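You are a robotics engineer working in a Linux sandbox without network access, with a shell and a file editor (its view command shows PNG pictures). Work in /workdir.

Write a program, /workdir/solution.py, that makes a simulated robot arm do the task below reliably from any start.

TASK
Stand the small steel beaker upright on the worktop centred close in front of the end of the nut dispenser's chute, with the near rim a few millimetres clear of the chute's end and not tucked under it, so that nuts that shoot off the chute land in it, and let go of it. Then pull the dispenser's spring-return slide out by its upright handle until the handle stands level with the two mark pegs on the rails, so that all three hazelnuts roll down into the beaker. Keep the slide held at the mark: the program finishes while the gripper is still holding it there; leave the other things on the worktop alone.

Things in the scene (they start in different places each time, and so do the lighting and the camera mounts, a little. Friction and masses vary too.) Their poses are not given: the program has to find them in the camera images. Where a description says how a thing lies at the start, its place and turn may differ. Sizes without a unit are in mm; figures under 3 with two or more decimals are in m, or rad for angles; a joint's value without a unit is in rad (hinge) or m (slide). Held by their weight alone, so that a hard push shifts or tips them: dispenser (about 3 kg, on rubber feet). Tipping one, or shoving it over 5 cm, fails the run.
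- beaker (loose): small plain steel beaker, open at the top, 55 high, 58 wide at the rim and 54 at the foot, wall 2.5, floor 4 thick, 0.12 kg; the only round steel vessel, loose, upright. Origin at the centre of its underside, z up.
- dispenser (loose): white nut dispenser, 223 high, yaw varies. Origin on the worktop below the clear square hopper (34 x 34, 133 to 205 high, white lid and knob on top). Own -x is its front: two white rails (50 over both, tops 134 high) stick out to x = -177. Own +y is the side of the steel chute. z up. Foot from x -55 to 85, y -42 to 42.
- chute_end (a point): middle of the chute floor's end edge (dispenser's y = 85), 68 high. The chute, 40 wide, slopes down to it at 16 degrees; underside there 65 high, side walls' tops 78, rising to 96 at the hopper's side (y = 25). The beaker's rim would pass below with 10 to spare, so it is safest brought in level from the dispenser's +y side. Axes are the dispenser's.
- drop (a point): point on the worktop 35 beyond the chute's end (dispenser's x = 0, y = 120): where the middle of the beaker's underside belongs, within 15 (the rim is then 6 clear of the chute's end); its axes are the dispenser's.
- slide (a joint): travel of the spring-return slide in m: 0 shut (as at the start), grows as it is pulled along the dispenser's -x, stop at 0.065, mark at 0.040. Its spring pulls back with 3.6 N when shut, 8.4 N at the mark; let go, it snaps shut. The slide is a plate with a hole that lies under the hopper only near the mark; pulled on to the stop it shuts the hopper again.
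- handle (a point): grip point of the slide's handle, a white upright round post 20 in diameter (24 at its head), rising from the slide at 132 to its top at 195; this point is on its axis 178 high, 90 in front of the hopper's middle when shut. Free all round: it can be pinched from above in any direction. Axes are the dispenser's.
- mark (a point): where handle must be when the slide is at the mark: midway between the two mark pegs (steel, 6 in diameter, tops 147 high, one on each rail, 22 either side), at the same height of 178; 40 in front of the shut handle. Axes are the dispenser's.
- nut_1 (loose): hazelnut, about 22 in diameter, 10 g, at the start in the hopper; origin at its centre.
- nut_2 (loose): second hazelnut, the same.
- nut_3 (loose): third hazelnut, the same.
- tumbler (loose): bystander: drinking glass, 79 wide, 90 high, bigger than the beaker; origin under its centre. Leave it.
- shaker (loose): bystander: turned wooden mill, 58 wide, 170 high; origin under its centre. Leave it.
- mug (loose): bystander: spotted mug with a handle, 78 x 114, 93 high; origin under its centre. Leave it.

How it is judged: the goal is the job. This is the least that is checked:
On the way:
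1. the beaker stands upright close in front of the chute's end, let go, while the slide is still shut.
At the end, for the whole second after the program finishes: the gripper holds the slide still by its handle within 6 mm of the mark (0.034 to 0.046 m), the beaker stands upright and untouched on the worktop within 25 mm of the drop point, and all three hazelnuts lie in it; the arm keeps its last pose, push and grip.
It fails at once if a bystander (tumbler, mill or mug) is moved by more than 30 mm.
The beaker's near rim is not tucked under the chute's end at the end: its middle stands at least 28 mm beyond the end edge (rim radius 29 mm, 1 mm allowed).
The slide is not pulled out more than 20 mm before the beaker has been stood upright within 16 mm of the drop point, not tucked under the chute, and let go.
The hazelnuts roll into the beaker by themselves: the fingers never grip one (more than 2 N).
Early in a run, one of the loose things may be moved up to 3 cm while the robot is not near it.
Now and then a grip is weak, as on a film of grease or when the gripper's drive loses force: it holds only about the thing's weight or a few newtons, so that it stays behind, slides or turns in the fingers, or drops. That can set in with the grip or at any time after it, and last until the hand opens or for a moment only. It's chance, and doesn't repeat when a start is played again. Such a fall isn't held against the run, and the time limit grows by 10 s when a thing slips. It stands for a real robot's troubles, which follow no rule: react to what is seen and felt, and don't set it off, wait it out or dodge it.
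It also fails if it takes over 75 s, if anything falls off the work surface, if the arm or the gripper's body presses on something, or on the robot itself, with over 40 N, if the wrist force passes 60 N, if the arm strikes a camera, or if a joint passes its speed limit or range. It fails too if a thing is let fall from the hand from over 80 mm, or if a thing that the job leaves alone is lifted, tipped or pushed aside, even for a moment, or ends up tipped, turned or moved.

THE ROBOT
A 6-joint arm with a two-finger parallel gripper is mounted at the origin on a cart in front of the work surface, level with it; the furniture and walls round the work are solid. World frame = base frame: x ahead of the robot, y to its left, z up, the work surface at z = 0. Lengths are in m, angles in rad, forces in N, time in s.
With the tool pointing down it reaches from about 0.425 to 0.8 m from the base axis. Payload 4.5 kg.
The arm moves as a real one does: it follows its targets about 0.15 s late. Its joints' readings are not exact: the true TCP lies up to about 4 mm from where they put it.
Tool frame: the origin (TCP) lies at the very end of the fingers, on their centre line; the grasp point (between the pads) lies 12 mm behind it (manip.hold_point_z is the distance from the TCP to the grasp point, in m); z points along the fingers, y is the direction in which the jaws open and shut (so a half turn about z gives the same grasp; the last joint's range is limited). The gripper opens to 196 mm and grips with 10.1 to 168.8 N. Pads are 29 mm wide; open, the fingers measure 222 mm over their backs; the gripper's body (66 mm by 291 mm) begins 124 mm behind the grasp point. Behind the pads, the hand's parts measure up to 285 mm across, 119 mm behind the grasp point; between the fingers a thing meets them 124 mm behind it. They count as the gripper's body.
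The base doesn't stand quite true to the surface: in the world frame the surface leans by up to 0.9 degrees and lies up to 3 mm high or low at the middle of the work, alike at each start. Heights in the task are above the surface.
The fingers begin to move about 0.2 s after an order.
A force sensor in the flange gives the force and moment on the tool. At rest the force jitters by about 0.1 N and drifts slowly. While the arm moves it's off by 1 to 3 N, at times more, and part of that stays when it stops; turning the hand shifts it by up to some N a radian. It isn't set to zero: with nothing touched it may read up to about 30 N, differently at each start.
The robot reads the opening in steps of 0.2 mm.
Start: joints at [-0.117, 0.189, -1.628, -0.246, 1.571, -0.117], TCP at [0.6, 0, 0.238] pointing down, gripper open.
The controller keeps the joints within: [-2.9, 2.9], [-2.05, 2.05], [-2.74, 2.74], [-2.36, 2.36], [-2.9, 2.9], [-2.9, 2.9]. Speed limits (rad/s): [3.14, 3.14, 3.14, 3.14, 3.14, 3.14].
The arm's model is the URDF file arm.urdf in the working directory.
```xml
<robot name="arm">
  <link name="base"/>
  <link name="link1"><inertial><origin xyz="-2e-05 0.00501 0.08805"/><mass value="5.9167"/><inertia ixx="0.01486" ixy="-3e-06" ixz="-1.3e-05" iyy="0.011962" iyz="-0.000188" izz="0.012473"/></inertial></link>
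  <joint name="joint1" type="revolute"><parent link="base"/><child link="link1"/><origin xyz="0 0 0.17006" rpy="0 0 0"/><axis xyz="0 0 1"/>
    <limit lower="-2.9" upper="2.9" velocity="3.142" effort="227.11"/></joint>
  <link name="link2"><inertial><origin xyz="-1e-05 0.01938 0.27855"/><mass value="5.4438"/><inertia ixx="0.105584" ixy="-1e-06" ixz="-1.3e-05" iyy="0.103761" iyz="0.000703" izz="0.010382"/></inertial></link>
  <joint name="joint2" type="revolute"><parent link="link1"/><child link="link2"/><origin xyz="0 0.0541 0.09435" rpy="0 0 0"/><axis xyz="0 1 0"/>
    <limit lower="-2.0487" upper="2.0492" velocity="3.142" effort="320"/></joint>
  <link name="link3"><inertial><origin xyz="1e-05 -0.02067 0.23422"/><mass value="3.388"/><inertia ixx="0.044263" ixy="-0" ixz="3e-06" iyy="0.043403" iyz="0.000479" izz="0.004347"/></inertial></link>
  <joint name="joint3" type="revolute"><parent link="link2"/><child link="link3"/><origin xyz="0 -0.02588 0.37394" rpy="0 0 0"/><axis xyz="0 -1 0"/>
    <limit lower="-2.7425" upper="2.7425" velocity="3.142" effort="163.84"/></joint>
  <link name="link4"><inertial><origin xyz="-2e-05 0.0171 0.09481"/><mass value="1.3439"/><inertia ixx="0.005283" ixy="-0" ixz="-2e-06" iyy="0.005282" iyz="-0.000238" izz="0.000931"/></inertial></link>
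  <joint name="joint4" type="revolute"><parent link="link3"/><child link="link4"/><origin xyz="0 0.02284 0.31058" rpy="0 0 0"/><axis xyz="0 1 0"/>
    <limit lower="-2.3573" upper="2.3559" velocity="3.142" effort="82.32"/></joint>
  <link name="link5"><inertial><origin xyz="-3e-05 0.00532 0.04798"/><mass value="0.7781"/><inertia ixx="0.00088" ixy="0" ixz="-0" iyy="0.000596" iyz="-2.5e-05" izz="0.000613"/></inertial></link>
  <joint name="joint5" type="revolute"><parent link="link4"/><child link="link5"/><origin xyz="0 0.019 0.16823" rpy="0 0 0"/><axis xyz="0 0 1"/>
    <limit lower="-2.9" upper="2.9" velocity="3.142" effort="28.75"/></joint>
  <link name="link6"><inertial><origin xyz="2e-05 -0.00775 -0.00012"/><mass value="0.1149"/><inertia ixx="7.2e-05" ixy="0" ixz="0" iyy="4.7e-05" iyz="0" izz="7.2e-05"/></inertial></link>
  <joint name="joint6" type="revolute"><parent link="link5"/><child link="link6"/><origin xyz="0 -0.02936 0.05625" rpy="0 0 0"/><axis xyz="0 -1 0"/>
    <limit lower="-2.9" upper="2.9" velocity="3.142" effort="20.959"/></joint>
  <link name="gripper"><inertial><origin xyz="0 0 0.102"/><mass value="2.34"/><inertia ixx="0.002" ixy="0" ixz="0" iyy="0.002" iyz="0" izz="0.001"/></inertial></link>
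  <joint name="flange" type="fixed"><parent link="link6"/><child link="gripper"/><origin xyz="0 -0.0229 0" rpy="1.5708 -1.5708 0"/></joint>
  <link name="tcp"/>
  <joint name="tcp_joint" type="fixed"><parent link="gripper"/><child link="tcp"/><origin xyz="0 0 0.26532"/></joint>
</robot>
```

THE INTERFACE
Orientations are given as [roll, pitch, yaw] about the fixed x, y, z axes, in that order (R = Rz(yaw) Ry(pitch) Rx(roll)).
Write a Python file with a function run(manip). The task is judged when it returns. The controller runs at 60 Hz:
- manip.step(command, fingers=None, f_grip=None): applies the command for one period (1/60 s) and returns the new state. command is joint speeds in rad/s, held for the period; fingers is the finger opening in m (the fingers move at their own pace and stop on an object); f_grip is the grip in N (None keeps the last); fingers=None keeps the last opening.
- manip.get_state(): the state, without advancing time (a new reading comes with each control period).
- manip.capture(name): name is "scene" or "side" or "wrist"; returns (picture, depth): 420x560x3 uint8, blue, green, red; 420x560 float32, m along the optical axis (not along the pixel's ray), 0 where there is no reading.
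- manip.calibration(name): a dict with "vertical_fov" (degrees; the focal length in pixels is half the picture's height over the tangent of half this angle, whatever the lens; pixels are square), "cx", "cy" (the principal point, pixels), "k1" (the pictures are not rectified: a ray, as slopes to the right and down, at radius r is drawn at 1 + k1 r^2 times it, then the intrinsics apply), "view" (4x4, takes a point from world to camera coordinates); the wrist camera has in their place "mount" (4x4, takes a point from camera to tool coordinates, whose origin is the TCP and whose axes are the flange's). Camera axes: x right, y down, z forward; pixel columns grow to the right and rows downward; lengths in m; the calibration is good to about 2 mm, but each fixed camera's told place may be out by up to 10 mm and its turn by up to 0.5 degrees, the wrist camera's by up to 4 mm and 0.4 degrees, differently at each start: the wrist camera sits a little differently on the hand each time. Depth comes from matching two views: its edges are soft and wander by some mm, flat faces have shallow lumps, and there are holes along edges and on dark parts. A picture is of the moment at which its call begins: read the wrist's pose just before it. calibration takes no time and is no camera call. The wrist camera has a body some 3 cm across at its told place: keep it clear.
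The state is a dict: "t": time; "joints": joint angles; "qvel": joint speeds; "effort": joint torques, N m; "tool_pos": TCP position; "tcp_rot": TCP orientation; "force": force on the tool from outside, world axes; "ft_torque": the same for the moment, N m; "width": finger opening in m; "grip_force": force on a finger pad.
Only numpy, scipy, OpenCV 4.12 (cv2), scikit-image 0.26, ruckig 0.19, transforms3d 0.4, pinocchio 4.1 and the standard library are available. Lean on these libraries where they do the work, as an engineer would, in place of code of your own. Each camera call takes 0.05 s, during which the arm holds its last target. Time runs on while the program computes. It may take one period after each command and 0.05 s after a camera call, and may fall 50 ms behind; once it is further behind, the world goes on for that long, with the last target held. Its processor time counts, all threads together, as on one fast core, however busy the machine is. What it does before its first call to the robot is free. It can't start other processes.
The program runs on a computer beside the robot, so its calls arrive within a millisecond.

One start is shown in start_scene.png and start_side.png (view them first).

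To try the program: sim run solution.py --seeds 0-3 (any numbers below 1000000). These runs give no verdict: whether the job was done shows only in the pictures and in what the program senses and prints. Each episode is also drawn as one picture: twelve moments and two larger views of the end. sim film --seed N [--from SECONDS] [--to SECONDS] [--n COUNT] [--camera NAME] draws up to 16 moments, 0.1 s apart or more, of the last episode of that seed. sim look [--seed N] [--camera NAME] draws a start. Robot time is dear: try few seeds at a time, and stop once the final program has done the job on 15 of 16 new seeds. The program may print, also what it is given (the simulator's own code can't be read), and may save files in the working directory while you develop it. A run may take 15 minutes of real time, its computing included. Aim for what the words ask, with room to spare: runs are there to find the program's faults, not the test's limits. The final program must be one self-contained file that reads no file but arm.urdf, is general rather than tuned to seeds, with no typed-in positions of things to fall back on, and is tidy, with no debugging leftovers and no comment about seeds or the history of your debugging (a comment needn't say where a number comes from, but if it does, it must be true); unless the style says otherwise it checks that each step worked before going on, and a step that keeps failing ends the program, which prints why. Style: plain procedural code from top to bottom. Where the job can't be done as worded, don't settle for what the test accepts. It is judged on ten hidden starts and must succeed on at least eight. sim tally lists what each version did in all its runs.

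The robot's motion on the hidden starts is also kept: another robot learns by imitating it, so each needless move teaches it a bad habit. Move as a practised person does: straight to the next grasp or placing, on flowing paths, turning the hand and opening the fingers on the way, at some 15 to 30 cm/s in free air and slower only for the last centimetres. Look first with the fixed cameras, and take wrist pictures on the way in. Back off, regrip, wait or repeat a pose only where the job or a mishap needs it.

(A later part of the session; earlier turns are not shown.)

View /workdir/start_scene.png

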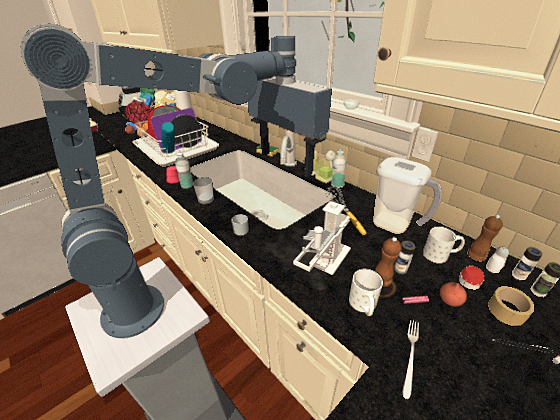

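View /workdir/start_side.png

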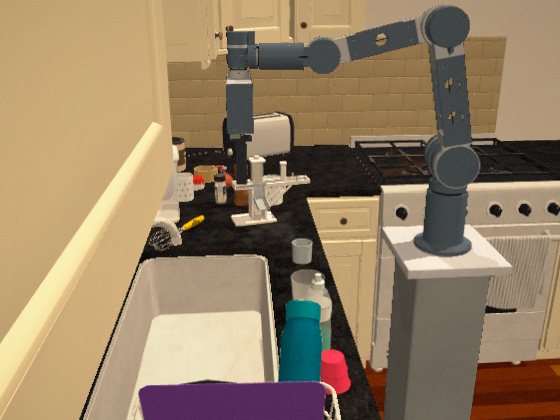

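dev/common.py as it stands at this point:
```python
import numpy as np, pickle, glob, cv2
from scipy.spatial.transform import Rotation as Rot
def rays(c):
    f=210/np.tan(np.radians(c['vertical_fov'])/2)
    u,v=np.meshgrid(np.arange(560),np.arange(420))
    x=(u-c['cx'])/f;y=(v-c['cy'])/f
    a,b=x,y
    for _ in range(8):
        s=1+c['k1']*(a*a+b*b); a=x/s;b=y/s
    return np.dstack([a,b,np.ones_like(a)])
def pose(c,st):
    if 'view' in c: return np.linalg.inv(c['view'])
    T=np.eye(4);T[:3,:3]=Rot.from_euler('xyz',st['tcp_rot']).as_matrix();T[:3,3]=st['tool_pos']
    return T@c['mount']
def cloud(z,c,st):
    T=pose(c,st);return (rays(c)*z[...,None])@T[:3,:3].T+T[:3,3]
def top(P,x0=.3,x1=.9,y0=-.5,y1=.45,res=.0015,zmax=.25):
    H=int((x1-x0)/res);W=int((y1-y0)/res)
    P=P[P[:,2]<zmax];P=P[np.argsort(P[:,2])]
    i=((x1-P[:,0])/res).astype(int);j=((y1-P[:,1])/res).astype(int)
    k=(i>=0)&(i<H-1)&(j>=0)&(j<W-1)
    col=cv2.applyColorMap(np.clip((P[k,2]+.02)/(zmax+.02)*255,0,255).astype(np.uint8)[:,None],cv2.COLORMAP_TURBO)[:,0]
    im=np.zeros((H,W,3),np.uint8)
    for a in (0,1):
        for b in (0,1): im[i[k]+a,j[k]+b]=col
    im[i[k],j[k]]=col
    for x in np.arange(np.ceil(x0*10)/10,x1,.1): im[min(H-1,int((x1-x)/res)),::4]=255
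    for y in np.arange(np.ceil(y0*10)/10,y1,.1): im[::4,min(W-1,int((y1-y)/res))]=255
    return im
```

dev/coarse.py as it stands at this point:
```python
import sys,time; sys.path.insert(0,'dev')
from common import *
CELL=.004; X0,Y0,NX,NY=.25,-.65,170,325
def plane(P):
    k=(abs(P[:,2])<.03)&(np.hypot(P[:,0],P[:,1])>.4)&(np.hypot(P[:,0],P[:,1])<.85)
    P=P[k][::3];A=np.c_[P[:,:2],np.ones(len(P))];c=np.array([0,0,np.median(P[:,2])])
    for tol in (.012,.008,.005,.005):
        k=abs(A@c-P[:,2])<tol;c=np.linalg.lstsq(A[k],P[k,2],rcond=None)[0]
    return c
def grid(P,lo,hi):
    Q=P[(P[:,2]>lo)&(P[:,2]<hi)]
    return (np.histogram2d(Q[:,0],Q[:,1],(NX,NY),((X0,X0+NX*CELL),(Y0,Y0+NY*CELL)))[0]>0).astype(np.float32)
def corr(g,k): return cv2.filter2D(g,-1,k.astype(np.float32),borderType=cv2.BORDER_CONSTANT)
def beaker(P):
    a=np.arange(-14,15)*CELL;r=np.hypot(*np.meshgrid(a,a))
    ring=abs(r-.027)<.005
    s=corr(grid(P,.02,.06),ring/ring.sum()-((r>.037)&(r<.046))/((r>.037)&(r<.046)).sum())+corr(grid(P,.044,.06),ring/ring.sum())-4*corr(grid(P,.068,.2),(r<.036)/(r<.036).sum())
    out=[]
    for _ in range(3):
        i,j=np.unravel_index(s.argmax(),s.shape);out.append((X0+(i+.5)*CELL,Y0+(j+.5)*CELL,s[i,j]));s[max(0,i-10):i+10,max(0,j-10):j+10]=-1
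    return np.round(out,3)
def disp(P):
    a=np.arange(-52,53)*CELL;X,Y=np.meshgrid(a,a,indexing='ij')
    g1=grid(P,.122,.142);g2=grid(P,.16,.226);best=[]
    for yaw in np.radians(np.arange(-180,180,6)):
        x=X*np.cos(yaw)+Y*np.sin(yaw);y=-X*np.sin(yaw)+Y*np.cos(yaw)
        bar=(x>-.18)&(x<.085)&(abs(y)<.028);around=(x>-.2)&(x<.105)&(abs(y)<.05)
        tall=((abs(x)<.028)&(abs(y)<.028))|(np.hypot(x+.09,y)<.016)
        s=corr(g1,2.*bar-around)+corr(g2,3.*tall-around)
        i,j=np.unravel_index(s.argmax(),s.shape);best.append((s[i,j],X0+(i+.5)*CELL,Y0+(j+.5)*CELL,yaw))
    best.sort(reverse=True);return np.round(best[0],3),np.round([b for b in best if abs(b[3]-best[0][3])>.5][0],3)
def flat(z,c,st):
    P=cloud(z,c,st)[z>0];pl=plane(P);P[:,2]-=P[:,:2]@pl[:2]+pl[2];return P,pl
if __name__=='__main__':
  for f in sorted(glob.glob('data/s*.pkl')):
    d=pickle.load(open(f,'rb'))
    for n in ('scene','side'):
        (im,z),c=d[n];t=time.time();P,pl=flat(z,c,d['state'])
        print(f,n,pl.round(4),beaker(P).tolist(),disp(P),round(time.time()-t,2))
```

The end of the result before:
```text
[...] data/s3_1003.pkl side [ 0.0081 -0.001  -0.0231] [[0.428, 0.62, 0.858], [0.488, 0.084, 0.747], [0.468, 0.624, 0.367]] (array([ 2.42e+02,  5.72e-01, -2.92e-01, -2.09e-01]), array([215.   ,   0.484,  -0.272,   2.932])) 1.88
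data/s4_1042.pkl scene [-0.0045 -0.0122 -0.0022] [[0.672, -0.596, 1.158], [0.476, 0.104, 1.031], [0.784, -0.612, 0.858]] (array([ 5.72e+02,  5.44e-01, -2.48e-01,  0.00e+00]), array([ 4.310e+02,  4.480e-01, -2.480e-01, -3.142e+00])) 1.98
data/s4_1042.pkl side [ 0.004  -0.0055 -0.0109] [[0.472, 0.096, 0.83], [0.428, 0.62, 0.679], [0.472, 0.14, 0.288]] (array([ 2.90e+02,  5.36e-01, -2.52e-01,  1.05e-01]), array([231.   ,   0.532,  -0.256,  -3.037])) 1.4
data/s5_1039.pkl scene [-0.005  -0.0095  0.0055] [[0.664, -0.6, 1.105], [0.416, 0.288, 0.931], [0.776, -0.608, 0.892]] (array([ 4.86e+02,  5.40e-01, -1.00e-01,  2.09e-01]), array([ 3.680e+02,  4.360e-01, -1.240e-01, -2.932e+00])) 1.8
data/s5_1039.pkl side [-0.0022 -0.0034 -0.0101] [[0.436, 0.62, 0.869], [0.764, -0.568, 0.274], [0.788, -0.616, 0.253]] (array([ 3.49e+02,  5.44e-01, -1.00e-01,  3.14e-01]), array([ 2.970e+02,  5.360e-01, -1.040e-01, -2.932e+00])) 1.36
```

```bash
cd /workdir; mkdir -p logs; cat > dev/mk_survey.py <<'E'
src=open('dev/common.py').read()+open('dev/coarse.py').read().split("from common import *")[1].split("if __name__")[0].replace("Q=P[(","P=P[np.hypot(P[:,0],P[:,1])<.83];P=P[P[:,1]<.5];Q=P[(")
src+='''
import pinocchio as pin, os
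m=pin.buildModelFromUrdf('arm.urdf');dd=m.createData();fid=m.getFrameId('tcp')
def ik(x,q):
    T=pin.SE3(Rot.from_euler('xyz',[np.pi,0,x[3]]).as_matrix(),np.array(x[:3]))
    for i in range(3):
        pin.framesForwardKinematics(m,dd,q);e=pin.log6(dd.oMf[fid].actInv(T)).vector
        q=q+np.linalg.solve(pin.computeFrameJacobian(m,dd,q,fid),e)
    return q
def run(manip):
    st=manip.get_state();c=manip.calibration('scene');im,z=manip.capture('scene')
    P,pl=flat(z,c,st);b=beaker(P)[0];D=disp(P)[0][1:];print(b,D)
    S=dict(q=st['joints'].copy(),x=np.r_[st['tool_pos'],0]);log=[];tr=[]
    def snap(tag):
        st=manip.get_state();log.append((tag,st,manip.capture('wrist')))
    def go(g,tag,w=.1,mid=False):
        g=np.array(g);n=int(60*max(.6,np.linalg.norm((g-S['x'])[:3])/.18,abs(g[3]-S['x'][3])/1.2));x0=S['x']
        for i in range(1,n+1):
            s=i/n;x=x0+(g-x0)*s*s*(3-2*s);q=ik(x,S['q']);st=manip.step((q-S['q'])*60,w);S['q']=q;tr.append((x,st))
            if mid and i==n//2: snap(tag+'_moving')
        S['x']=g
        for i in range(25): tr.append((g,manip.step(np.zeros(6))))
        snap(tag)
    def W(x,y,z,a): 
        c,s=np.cos(D[2]),np.sin(D[2]);return [D[0]+c*x-s*y,D[1]+s*x+c*y,z,D[2]+a]
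    h=np.pi/2
    go(W(0,.03,.28,-h),'top1')
    go([b[0],b[1],.16,D[2]-h],'beaker_hi',mid=True)
    go([b[0],b[1],.09,D[2]-h],'beaker_lo')
    go(W(0,.16,.09,-h),'pre_hi',mid=True)
    go(W(0,.125,.045,-h),'drop')
    go(W(0,.12,.16,-h),'up')
    go(W(0,.12,.27,-h),'up2')
    go(W(-.09,0,.27,0),'handle_hi',.06)
    go(W(-.09,0,.21,0),'handle_lo',.06)
    pickle.dump(dict(log=log,tr=tr,D=D,b=b,cal=manip.calibration('wrist')),open(f'/workdir/logs/survey_{D[1]:.2f}.pkl','wb'))
'''
open('dev/survey.py','w').write(src)
E
python dev/mk_survey.py; sim run dev/survey.py --seeds 1; ls logs pics
```

```text
seed 1: stopped at 11.51 s: the arm or the gripper's body pressed on something with over 40 N (gripper body/arm wrist3 on upper_right_c0) (11.51 s, 1.8 s of it while the program computed)
  peaks (forces smoothed over 0.04 s; joint_speed as a share of its limit): {'wrist_N': 47.47, 'joint_speed': 0.65}
  printed:
    [ 0.484 -0.012  0.972] [ 0.656 -0.16   0.628]
seed 1 drawn, picture: /workdir/pics/film_7_1.png
1 run
logs:

pics:
depth.png
film_7_1.png
look_1.png
look_10.png
look_11.png
look_12.png
look_2.png
look_3.png
look_4.png
look_5.png
look_6.png
look_7.png
look_8.png
look_9.png
looks.png
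scene.png
side.png
top.png
wrist.png
```

View /workdir/pics/film_7_1.png

```bash
cd /workdir; cat > dev/v3.py <<'E'
import sys; sys.path.insert(0,'dev')
from common import *
d=pickle.load(open(sorted(glob.glob('data/s*.pkl'))[0],'rb'))
r=[];s=[]
for n in ('scene','side'):
    (im,z),c=d[n];P=cloud(z,c,d['state'])[z>0];P=P[P[:,2]>.25]
    Q=P.copy();Q[:,2]=(P[:,2]-.25)/2
    r.append(top(Q,x0=.3,x1=1.1,y0=-.7,y1=.7,zmax=.25))
    k=(P[:,0]>.68)&(P[:,0]<.85)&(P[:,1]<-.1)&(P[:,1]>-.6)&(P[:,2]>.3)
    print(n,np.percentile(P[k],[1,5,50,95,99],axis=0).round(3))
    k=(P[:,0]>.45)&(P[:,0]<.7)&(abs(P[:,1])<.2)
    for z0 in np.arange(.26,.7,.03):
        q=P[k&(P[:,2]>z0)&(P[:,2]<z0+.03)]
        if len(q)>5:print(round(z0,2),np.percentile(q[:,:2],[2,98],axis=0).T.round(3).ravel())
cv2.imwrite('pics/top.png',np.hstack(r))
E
python dev/v3.py
```

View /workdir/pics/top.png

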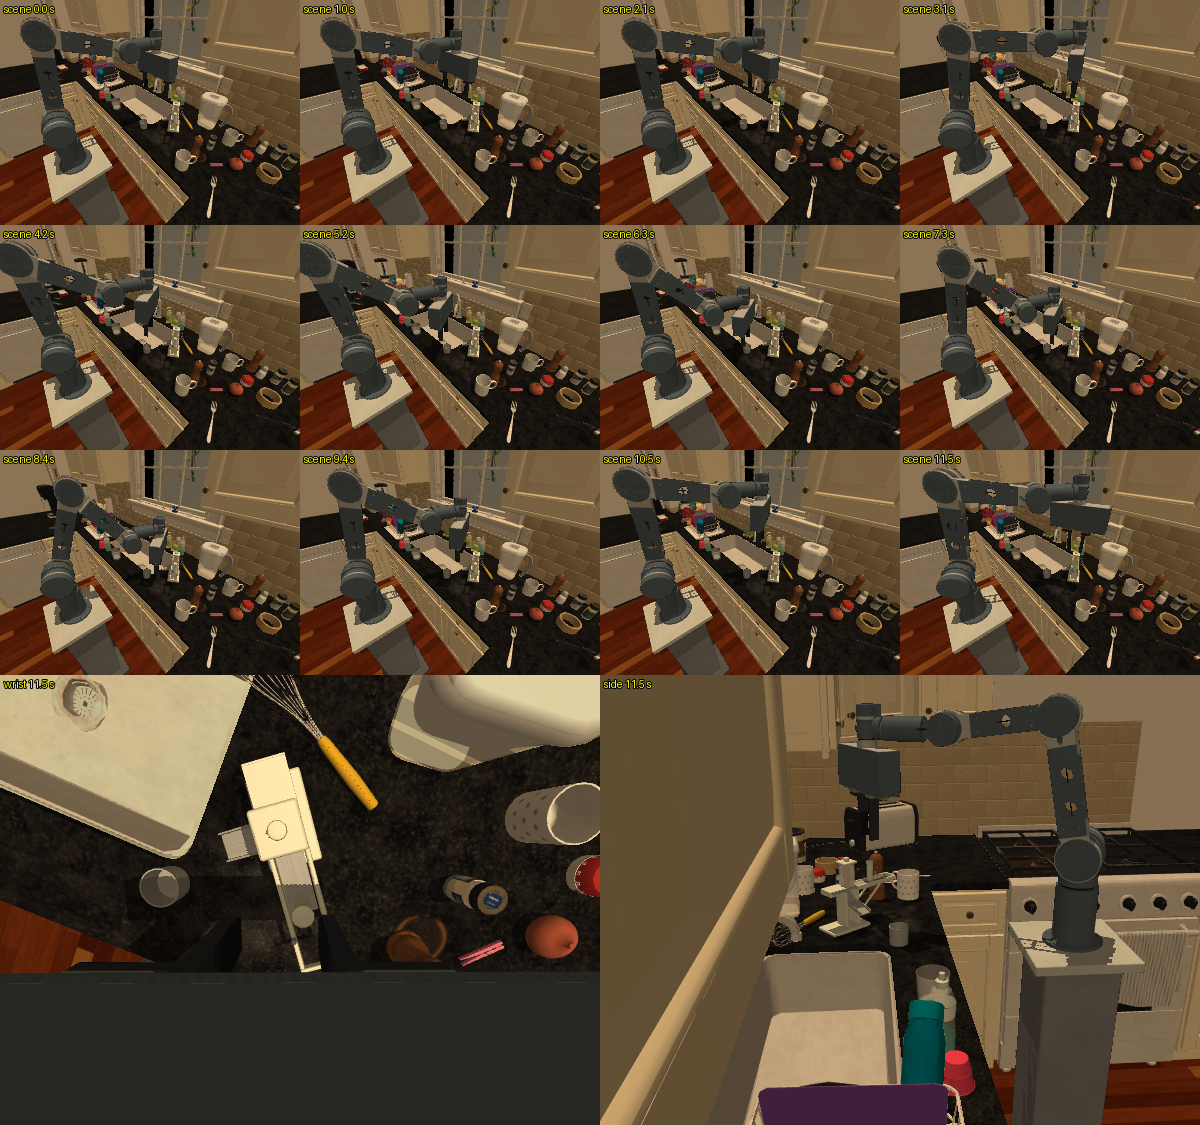

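```text
scene [[ 0.68  -0.595  0.489]
 [ 0.68  -0.576  0.504]
 [ 0.684 -0.448  0.595]
 [ 0.703 -0.293  0.683]
 [ 0.746 -0.244  0.711]]
0.26 [ 0.589  0.621 -0.113  0.123]
0.29 [ 0.59   0.618 -0.113  0.112]
0.32 [ 0.591  0.617 -0.117  0.11 ]
0.35 [ 0.576  0.642 -0.142  0.149]
0.38 [ 0.567  0.625 -0.146  0.131]
0.41 [ 0.566  0.626 -0.146  0.125]
0.44 [ 0.566  0.625 -0.147  0.106]
0.47 [ 0.567  0.63  -0.148  0.092]
0.5 [ 0.543  0.631 -0.146  0.055]
0.53 [ 0.474  0.612 -0.032 -0.013]
0.56 [ 0.456  0.603 -0.03   0.015]
0.59 [ 0.556  0.62  -0.029  0.002]
0.62 [ 0.559  0.604 -0.023  0.014]
side [[ 0.682 -0.277  0.519]
 [ 0.688 -0.253  0.537]
 [ 0.743 -0.23   0.626]
 [ 0.799 -0.22   0.714]
 [ 0.802 -0.204  0.722]]
0.26 [0.585 0.604 0.072 0.116]
0.29 [ 0.587  0.604 -0.043  0.12 ]
0.32 [ 0.581  0.632 -0.109  0.119]
0.35 [ 0.578  0.629 -0.103  0.151]
0.38 [ 0.57   0.632 -0.08   0.154]
0.41 [0.566 0.626 0.061 0.151]
0.44 [0.567 0.625 0.105 0.154]
0.47 [0.57  0.627 0.05  0.155]
0.5 [ 0.478  0.624 -0.017  0.148]
0.53 [0.453 0.621 0.002 0.056]
0.56 [ 0.453  0.62  -0.037  0.055]
0.59 [ 0.467  0.619 -0.015  0.034]
```

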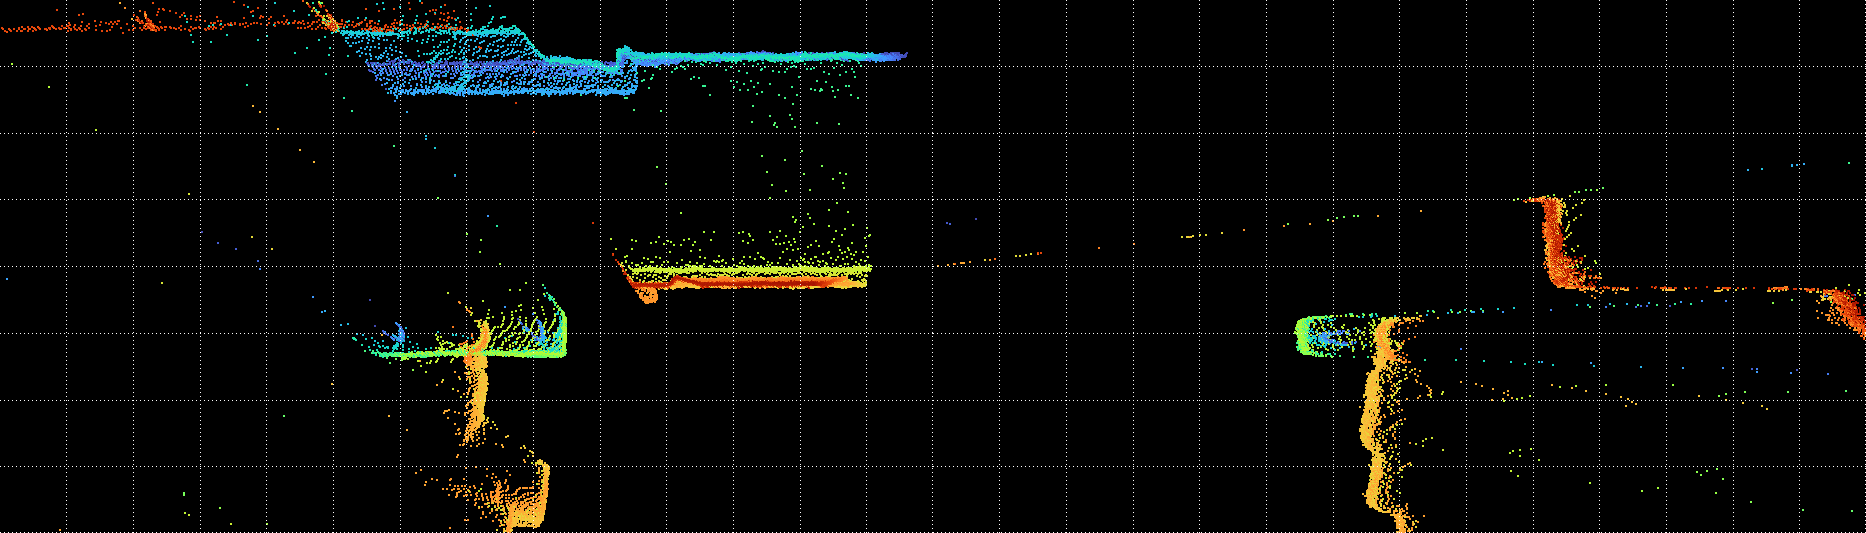

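```bash
cd /workdir; python - <<'E'
s=open('dev/mk_survey.py').read()
s=s.replace("go(W(0,.03,.28,-h),'top1')","go(W(-.03,.09,.245,-h),'top1')").replace("    go(W(0,.12,.27,-h),'up2')\n","    go(W(-.07,.09,.208,-h*.5),'up2',.06)\n").replace("W(-.09,0,.27,0),'handle_hi'","W(-.09,0,.208,0),'handle_hi'").replace("W(-.09,0,.21,0),'handle_lo'","W(-.09,0,.17,0),'handle_lo'")
open('dev/mk_survey.py','w').write(s)
E
python dev/mk_survey.py; sim run dev/survey.py --seeds 1; ls logs
cat > dev/v4.py <<'E'
import sys; sys.path.insert(0,'dev')
from common import *
L=pickle.load(open(glob.glob('logs/survey*')[0],'rb'))
ims=[]
for tag,st,(im,z) in L['log']:
    im=im.copy()[:300];cv2.putText(im,tag,(5,295),0,.6,(0,255,0));ims.append(im)
while len(ims)%3: ims.append(ims[0]*0)
cv2.imwrite('pics/a.png',np.vstack([np.hstack(ims[i:i+3]) for i in range(0,len(ims),3)]))
for x,st in L['tr'][::12]: print(round(st['t'],2),((st['tool_pos']-x[:3])*1000).round(1),st['force'].round(1),round(st['width'],4))
E
python dev/v4.py
```

View /workdir/pics/a.png

```text
seed 1: ran (12.54 s, 0.91 s of it while the program computed)
  peaks (forces smoothed over 0.04 s; joint_speed as a share of its limit): {'wrist_N': 2.67, 'joint_speed': 0.63}
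  printed:
    [ 0.484 -0.012  0.972] [ 0.656 -0.16   0.628]
seed 1 drawn, picture: /workdir/pics/film_8_1.png
1 run
survey_-0.16.pkl
0.93 [ 0.   0.1 -0. ] [ 0.3 -4.1 -1.7] 0.1966
1.12 [ 3.  15.3 -1.2] [ 0.8 -2.1 -2.4] 0.1956
1.32 [ 6.1 26.9 -1.6] [ 0.4 -3.1 -1.1] 0.1579
1.52 [ 5.7 24.3 -1.4] [-1.6 -4.9 -1.3] 0.1136
1.73 [ 2.2  7.6 -0.4] [-4.4 -6.4 -1.9] 0.1002
1.93 [ 0.4  0.7 -0.1] [-3.  -4.9 -1.4] 0.1001
2.17 [0.3 0.1 0.4] [-3.2 -4.  -1.9] 0.0999
2.38 [ 11.8 -11.8  11.3] [-1.8 -5.5  0.1] 0.0999
2.58 [ 21.8 -21.3  20. ] [-2.4 -4.  -1.6] 0.0999
2.83 [ 21.1 -20.3  19.3] [-2.8 -5.8 -0.2] 0.0999
3.02 [ 12.6 -12.2  11.5] [-3.6 -5.  -2.3] 0.0999
3.23 [ 1.7 -1.6  1.9] [-3.  -4.4 -2.4] 0.0999
3.42 [ 0.8 -0.4  1. ] [-3.3 -4.6 -1.5] 0.0999
3.67 [ 0.8 -0.2  9.4] [-3.7 -4.9 -0.6] 0.0999
3.88 [ 1.3 -0.2 24. ] [-4.  -4.2 -1.5] 0.0999
4.08 [ 1.  -0.2 18.9] [-3.6 -3.9 -2.7] 0.0999
4.28 [ 0.4 -0.1  3. ] [-3.2 -4.6 -2.5] 0.0999
4.47 [ 0.9 -0.2  1.3] [-3.9 -5.  -1.7] 0.0999
4.72 [-6.9  1.7  0.5] [-5.2 -4.6 -1.9] 0.0999
4.97 [-15.8   4.4   0.8] [-2.3 -5.7 -1. ] 0.0999
5.17 [-19.5   5.4   0.7] [-3.9 -5.7 -1.8] 0.0999
5.38 [-2.3  1.2  0.6] [-2.9 -5.3 -2.6] 0.0999
5.58 [0.3 0.2 0.6] [-3.8 -4.9 -1.8] 0.0999
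5.83 [-1.   2.   3.9] [-4.2 -4.7 -0.8] 0.0999
6.03 [-5.5  8.4 14.3] [-3.5 -4.4 -0.7] 0.0999
6.22 [-5.4  7.9 13.1] [-3.6 -3.4 -1.4] 0.0999
6.42 [-0.9  1.2  2.3] [-2.5 -4.2 -2.2] 0.0999
6.62 [ 0.6 -0.   0.9] [-2.9 -4.1 -1.4] 0.0999
6.88 [ 0.6  0.1 -4.6] [-3.4 -4.  -1.8] 0.0999
7.08 [ -0.8   1.1 -31.6] [-3.8 -4.1 -3.3] 0.0999
7.28 [  0.3   1.  -34.5] [-2.8 -6.4 -2.9] 0.0999
7.47 [ 1.6 -0.  -8.8] [-3.1 -5.   2.1] 0.0999
7.67 [ 0.6 -0.1 -0.5] [-2.9 -5.2 -2.2] 0.0999
7.92 [ 0.7  0.4 -0.1] [-3.3 -5.2 -2. ] 0.0999
8.12 [ 8.8 13.8 -9.6] [-1.  -3.2 -3.2] 0.0975
8.32 [ 12.6  20.  -14.4] [-3.  -3.3 -2.5] 0.0631
8.53 [ 7.2 10.5 -7.1] [-1.5 -5.4 -2.1] 0.06
8.72 [1.2 0.6 0.3] [ 0.1 -4.4 -2.2] 0.06
8.93 [ 0.4 -0.   0.5] [-0.3 -4.1 -1.8] 0.06
9.18 [-4.5 11.6  1.5] [-0.1 -2.1 -1.7] 0.06
9.38 [-10.3  25.6   2.2] [-0.9 -4.2 -2.1] 0.06
9.57 [-8.1 20.3  2.2] [ 2.3 -0.8  0.2] 0.06
9.78 [-0.8  2.6  1.9] [ 1.7 -3.2 -1.2] 0.06
9.97 [0.4 0.  1.6] [ 1.8 -1.4 -2.4] 0.06
10.22 [ 0.4 -0.1  3.7] [ 2.3 -1.7 -1.6] 0.06
10.43 [ 0.8 -0.4 12.8] [ 2.2 -1.6  0. ] 0.06
10.62 [ 0.4 -0.2 11.3] [ 3.5 -2.4 -3.1] 0.06
10.82 [ 0.2 -0.1  2.1] [ 2.  -0.8 -2.1] 0.06
11.03 [ 0.6 -0.3  1.1] [ 2.7 -1.3 -1.5] 0.06
```

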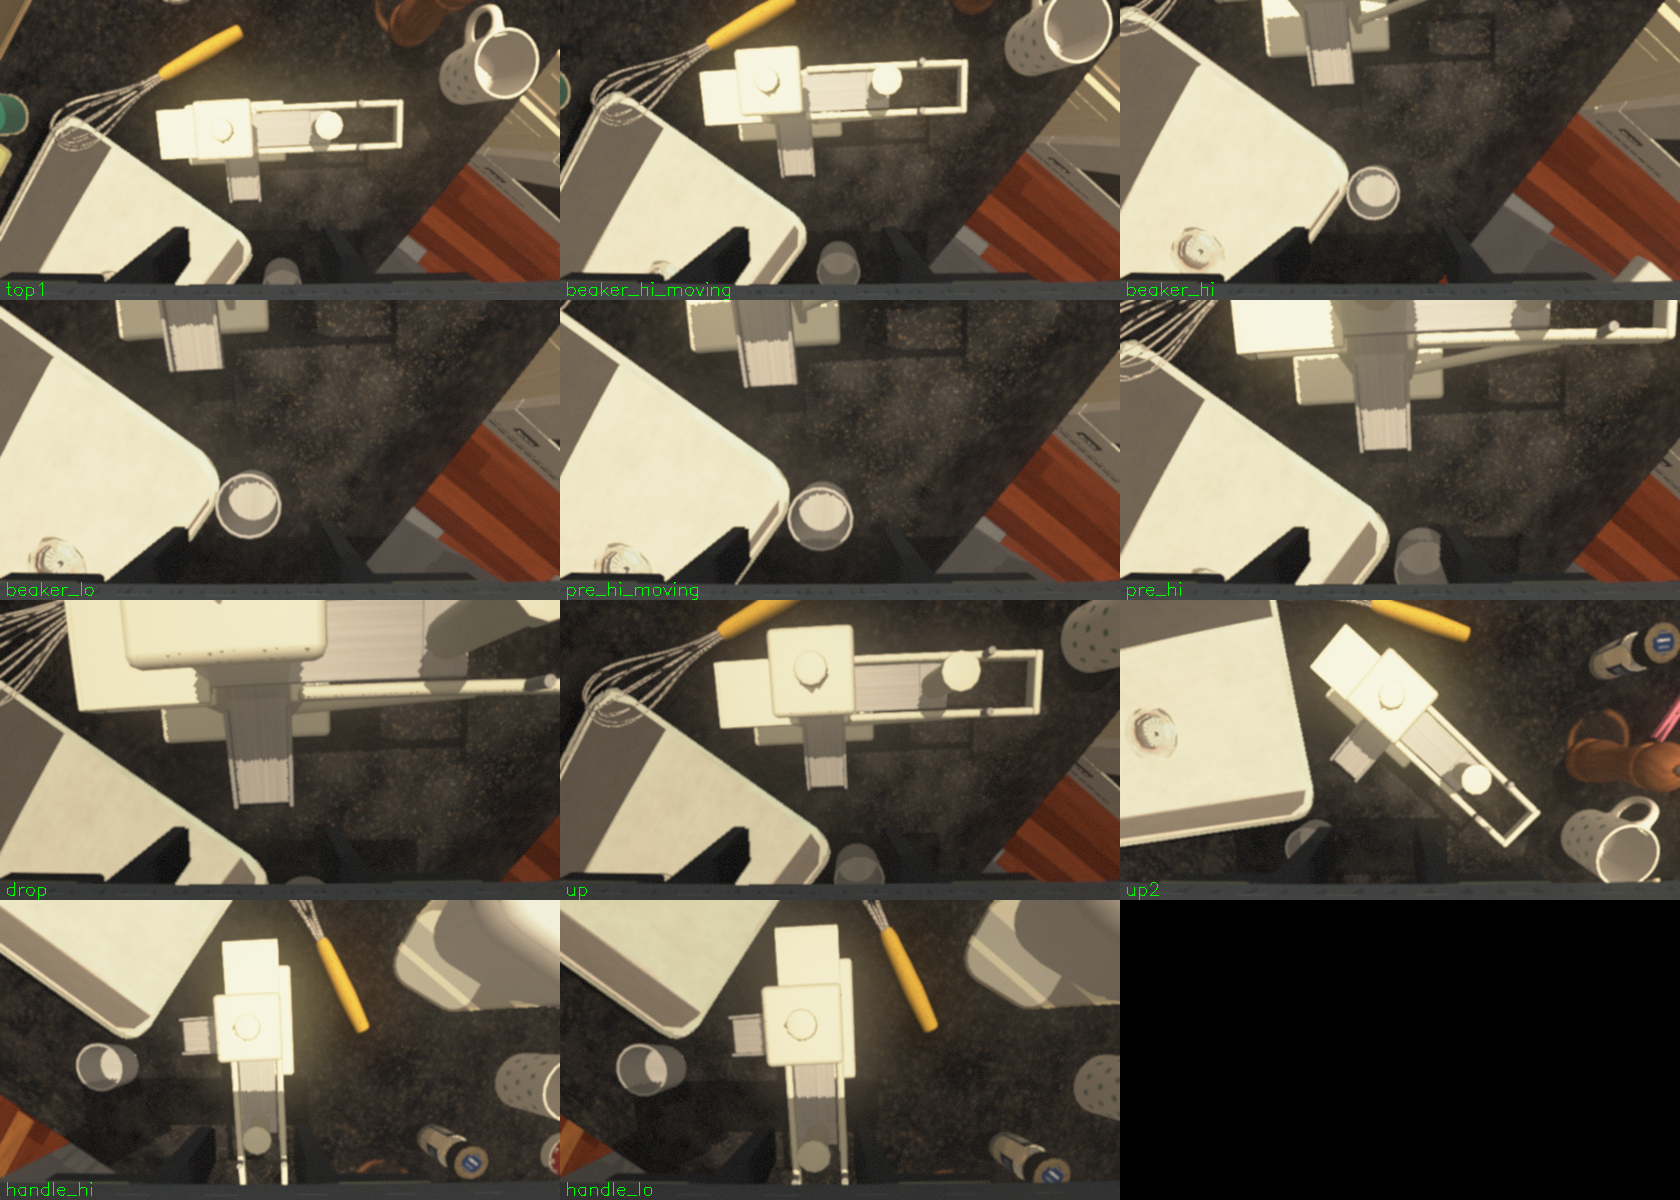

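```bash
cd /workdir; cat > dev/v5.py <<'E'
import sys; sys.path.insert(0,'dev')
from coarse import *
L=pickle.load(open(glob.glob('logs/survey*')[0],'rb'));D=L['D'].copy();D[2]+=.02
ims=[]
for tag,st,(im,z) in L['log']:
    P,pl=flat(z,L['cal'],st);print(tag,pl.round(4),(pl@[.58,-.07,1]).round(4))
    if tag not in('top1','beaker_hi_moving','pre_hi','drop','up','handle_lo'):continue
    c,s=np.cos(D[2]),np.sin(D[2]);Q=P-[D[0],D[1],0];Q=np.c_[c*Q[:,0]+s*Q[:,1],-s*Q[:,0]+c*Q[:,1],Q[:,2]]
    t=top(Q,-.2,.11,-.07,.26,.0005,.23);cv2.putText(t,tag,(5,20),0,.6,(0,255,0));ims.append(t)
    if tag=='up':
        for nm,(a,b,c_,d) in dict(lid=(-.025,-.015,-.02,.02),knob=(-.004,.004,-.004,.004),back=(.04,.07,-.015,.015),slide=(-.07,-.04,-.01,.01),head=(-.095,-.085,-.005,.005),foot=(.03,.05,.032,.04),ch=(-.01,.01,.07,.08),ch2=(-.01,.01,.04,.05)).items():
            k=(Q[:,0]>a)&(Q[:,0]<b)&(Q[:,1]>c_)&(Q[:,1]<d)
            if k.any():print('  ',nm,np.percentile(Q[k,2],[10,50,90]).round(4))
cv2.imwrite('pics/a.png',np.vstack([np.hstack(ims[i:i+3]) for i in range(0,len(ims),3)]))
ims=[]
for tag,st,(im,z) in L['log']:
    if tag in('beaker_lo','drop','handle_lo'):
        h=cloud(z,L['cal'],st)[...,2];c=cv2.applyColorMap(np.clip((h+.02)/.25*255,0,255).astype(np.uint8),cv2.COLORMAP_TURBO);c[z==0]=0
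        ims.append(cv2.resize(np.vstack([im[60:300,140:380],c[60:300,140:380]]),None,fx=2.5,fy=2.5,interpolation=0))
cv2.imwrite('pics/b.png',np.hstack(ims))
E
python dev/v5.py
```

View /workdir/pics/a.png

View /workdir/pics/b.png

```text
top1 [-0.0037 -0.0076 -0.0023] -0.0039
beaker_hi_moving [-0.0034 -0.0076 -0.0023] -0.0038
beaker_hi [-0.0035 -0.0077 -0.0022] -0.0037
beaker_lo [-0.0041 -0.007  -0.0017] -0.0036
pre_hi_moving [-0.004  -0.007  -0.0017] -0.0036
pre_hi [-0.0037 -0.0074 -0.0021] -0.0037
drop [-0.0025 -0.0092 -0.0029] -0.0037
up [-0.0036 -0.0076 -0.0022] -0.0038
   lid [0.2115 0.2132 0.2142]
   knob [0.2202 0.2233 0.2244]
   back [0.1373 0.1383 0.1392]
   slide [0.1315 0.1324 0.1334]
   head [0.194  0.195  0.1961]
   foot [0.011  0.012  0.0132]
   ch [0.0713 0.0727 0.0741]
   ch2 [0.0795 0.0808 0.0825]
up2 [-0.0066 -0.008  -0.0007] -0.0039
handle_hi [-0.008  -0.0095 -0.0001] -0.0041
handle_lo [-0.0085 -0.0095  0.0002] -0.004
```

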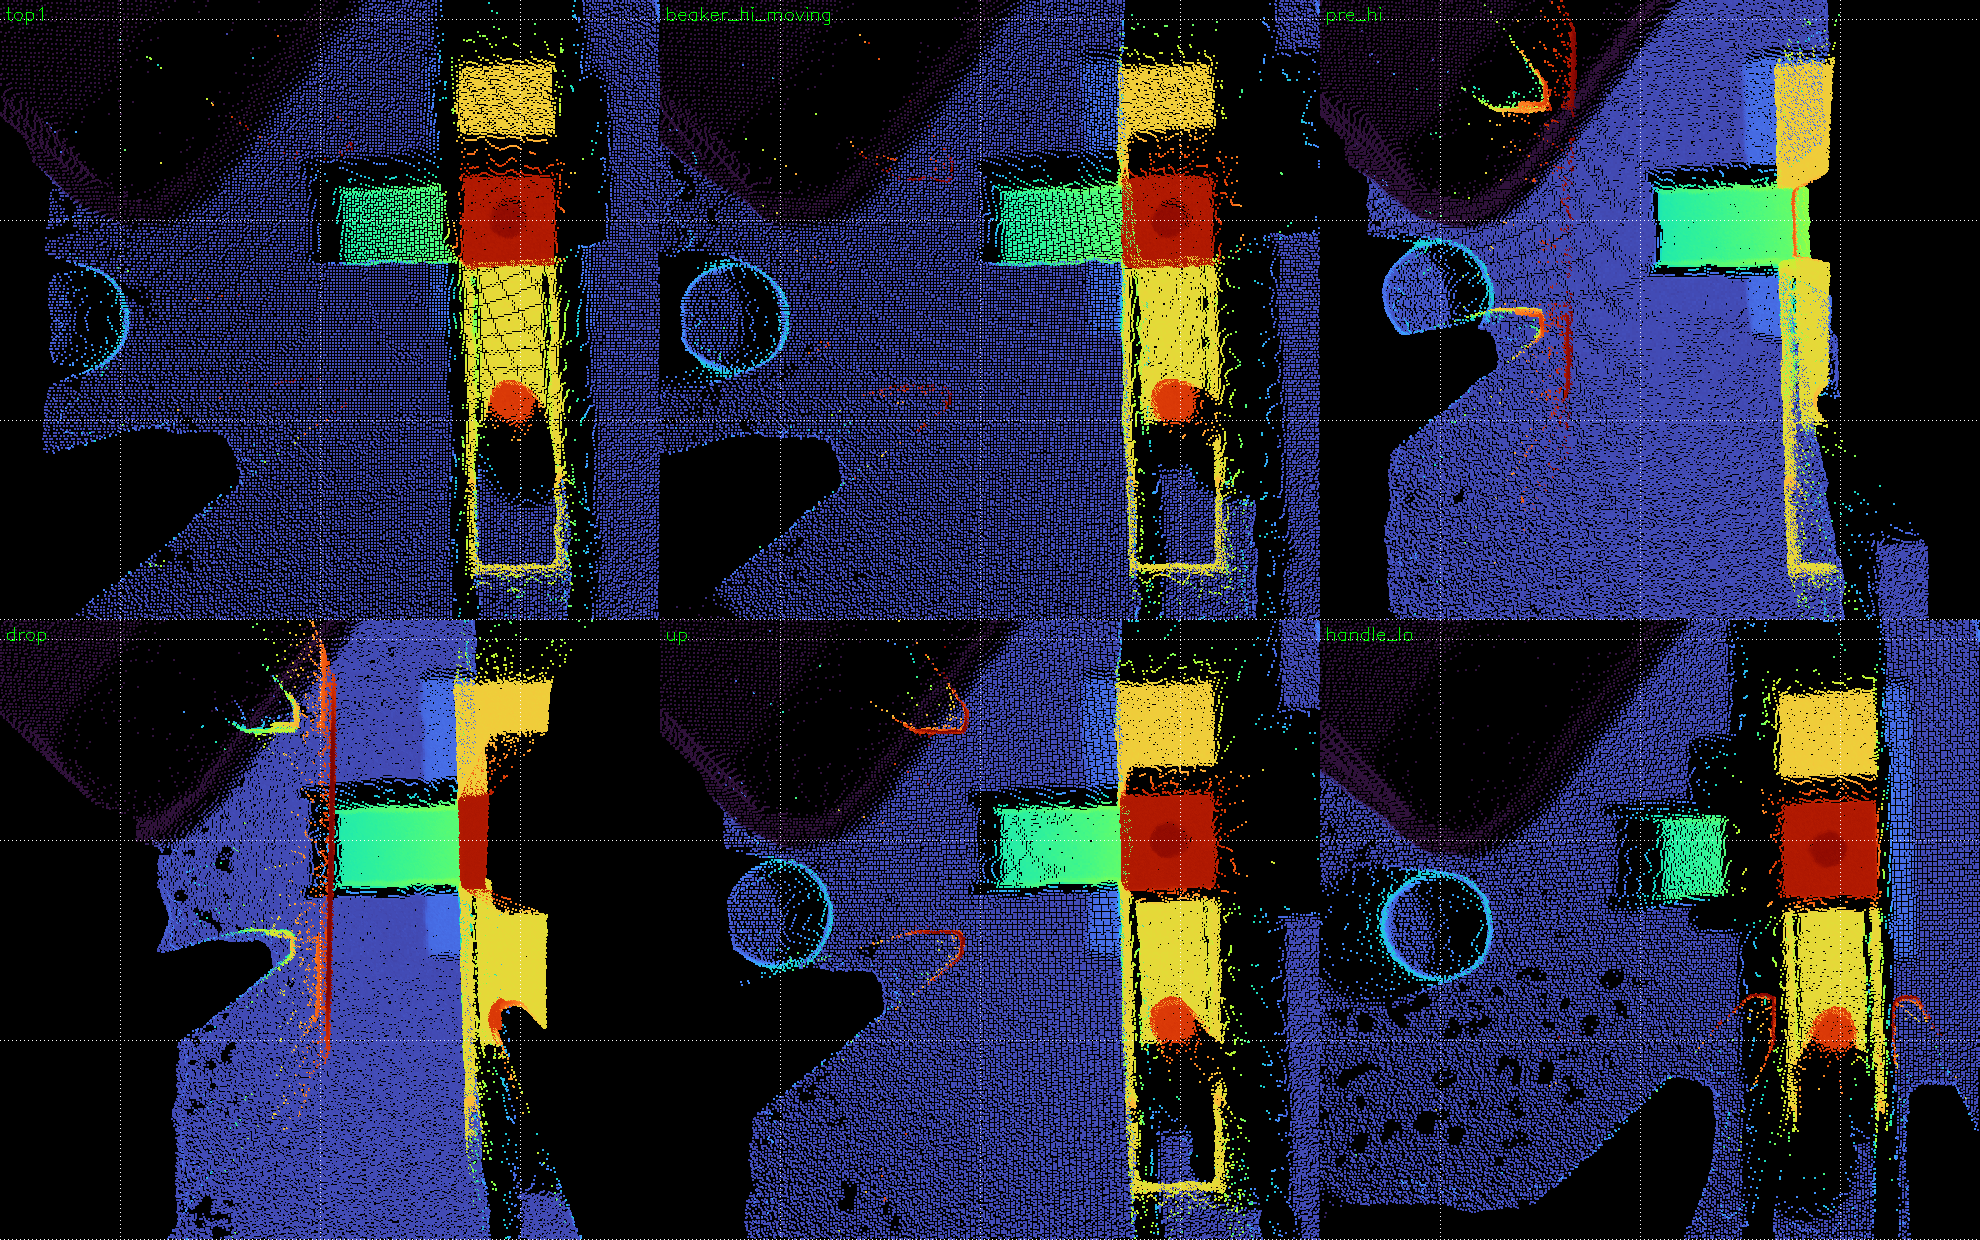

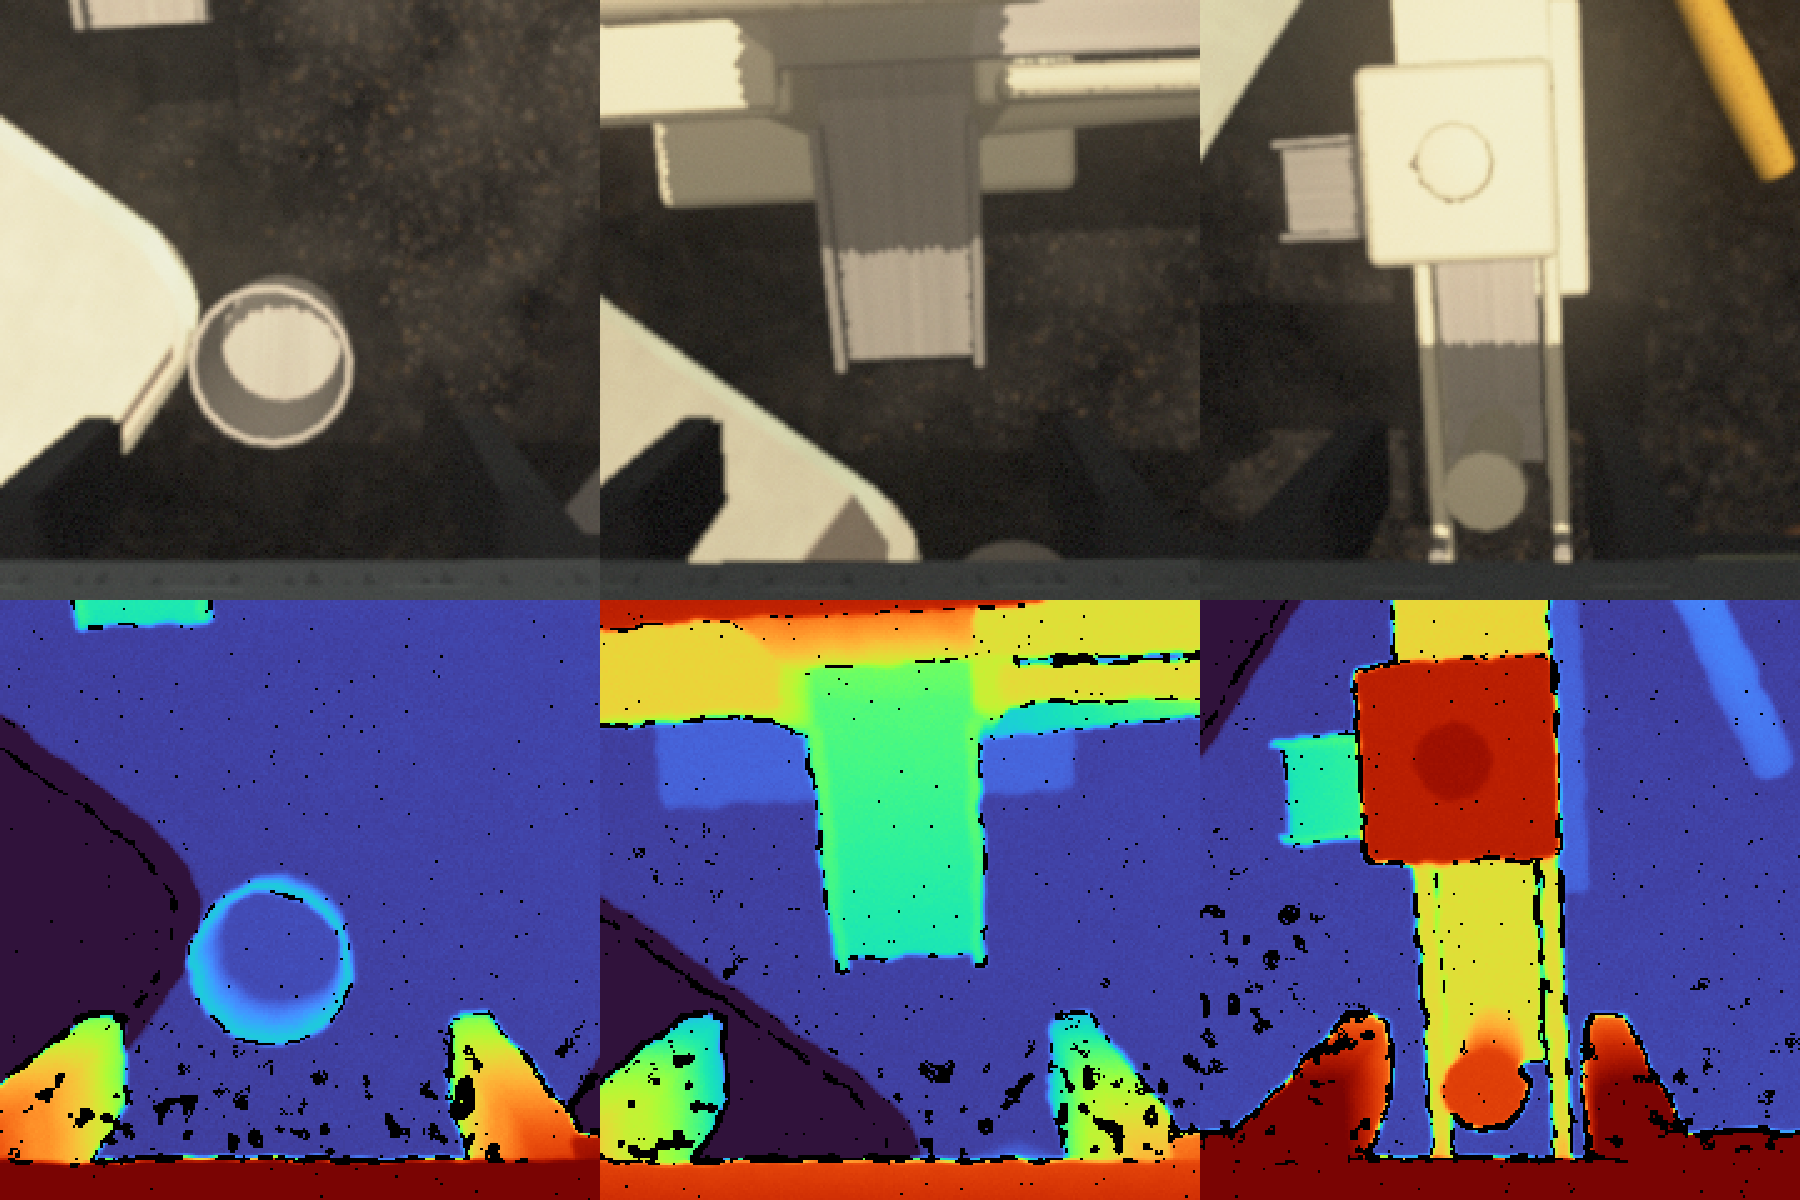

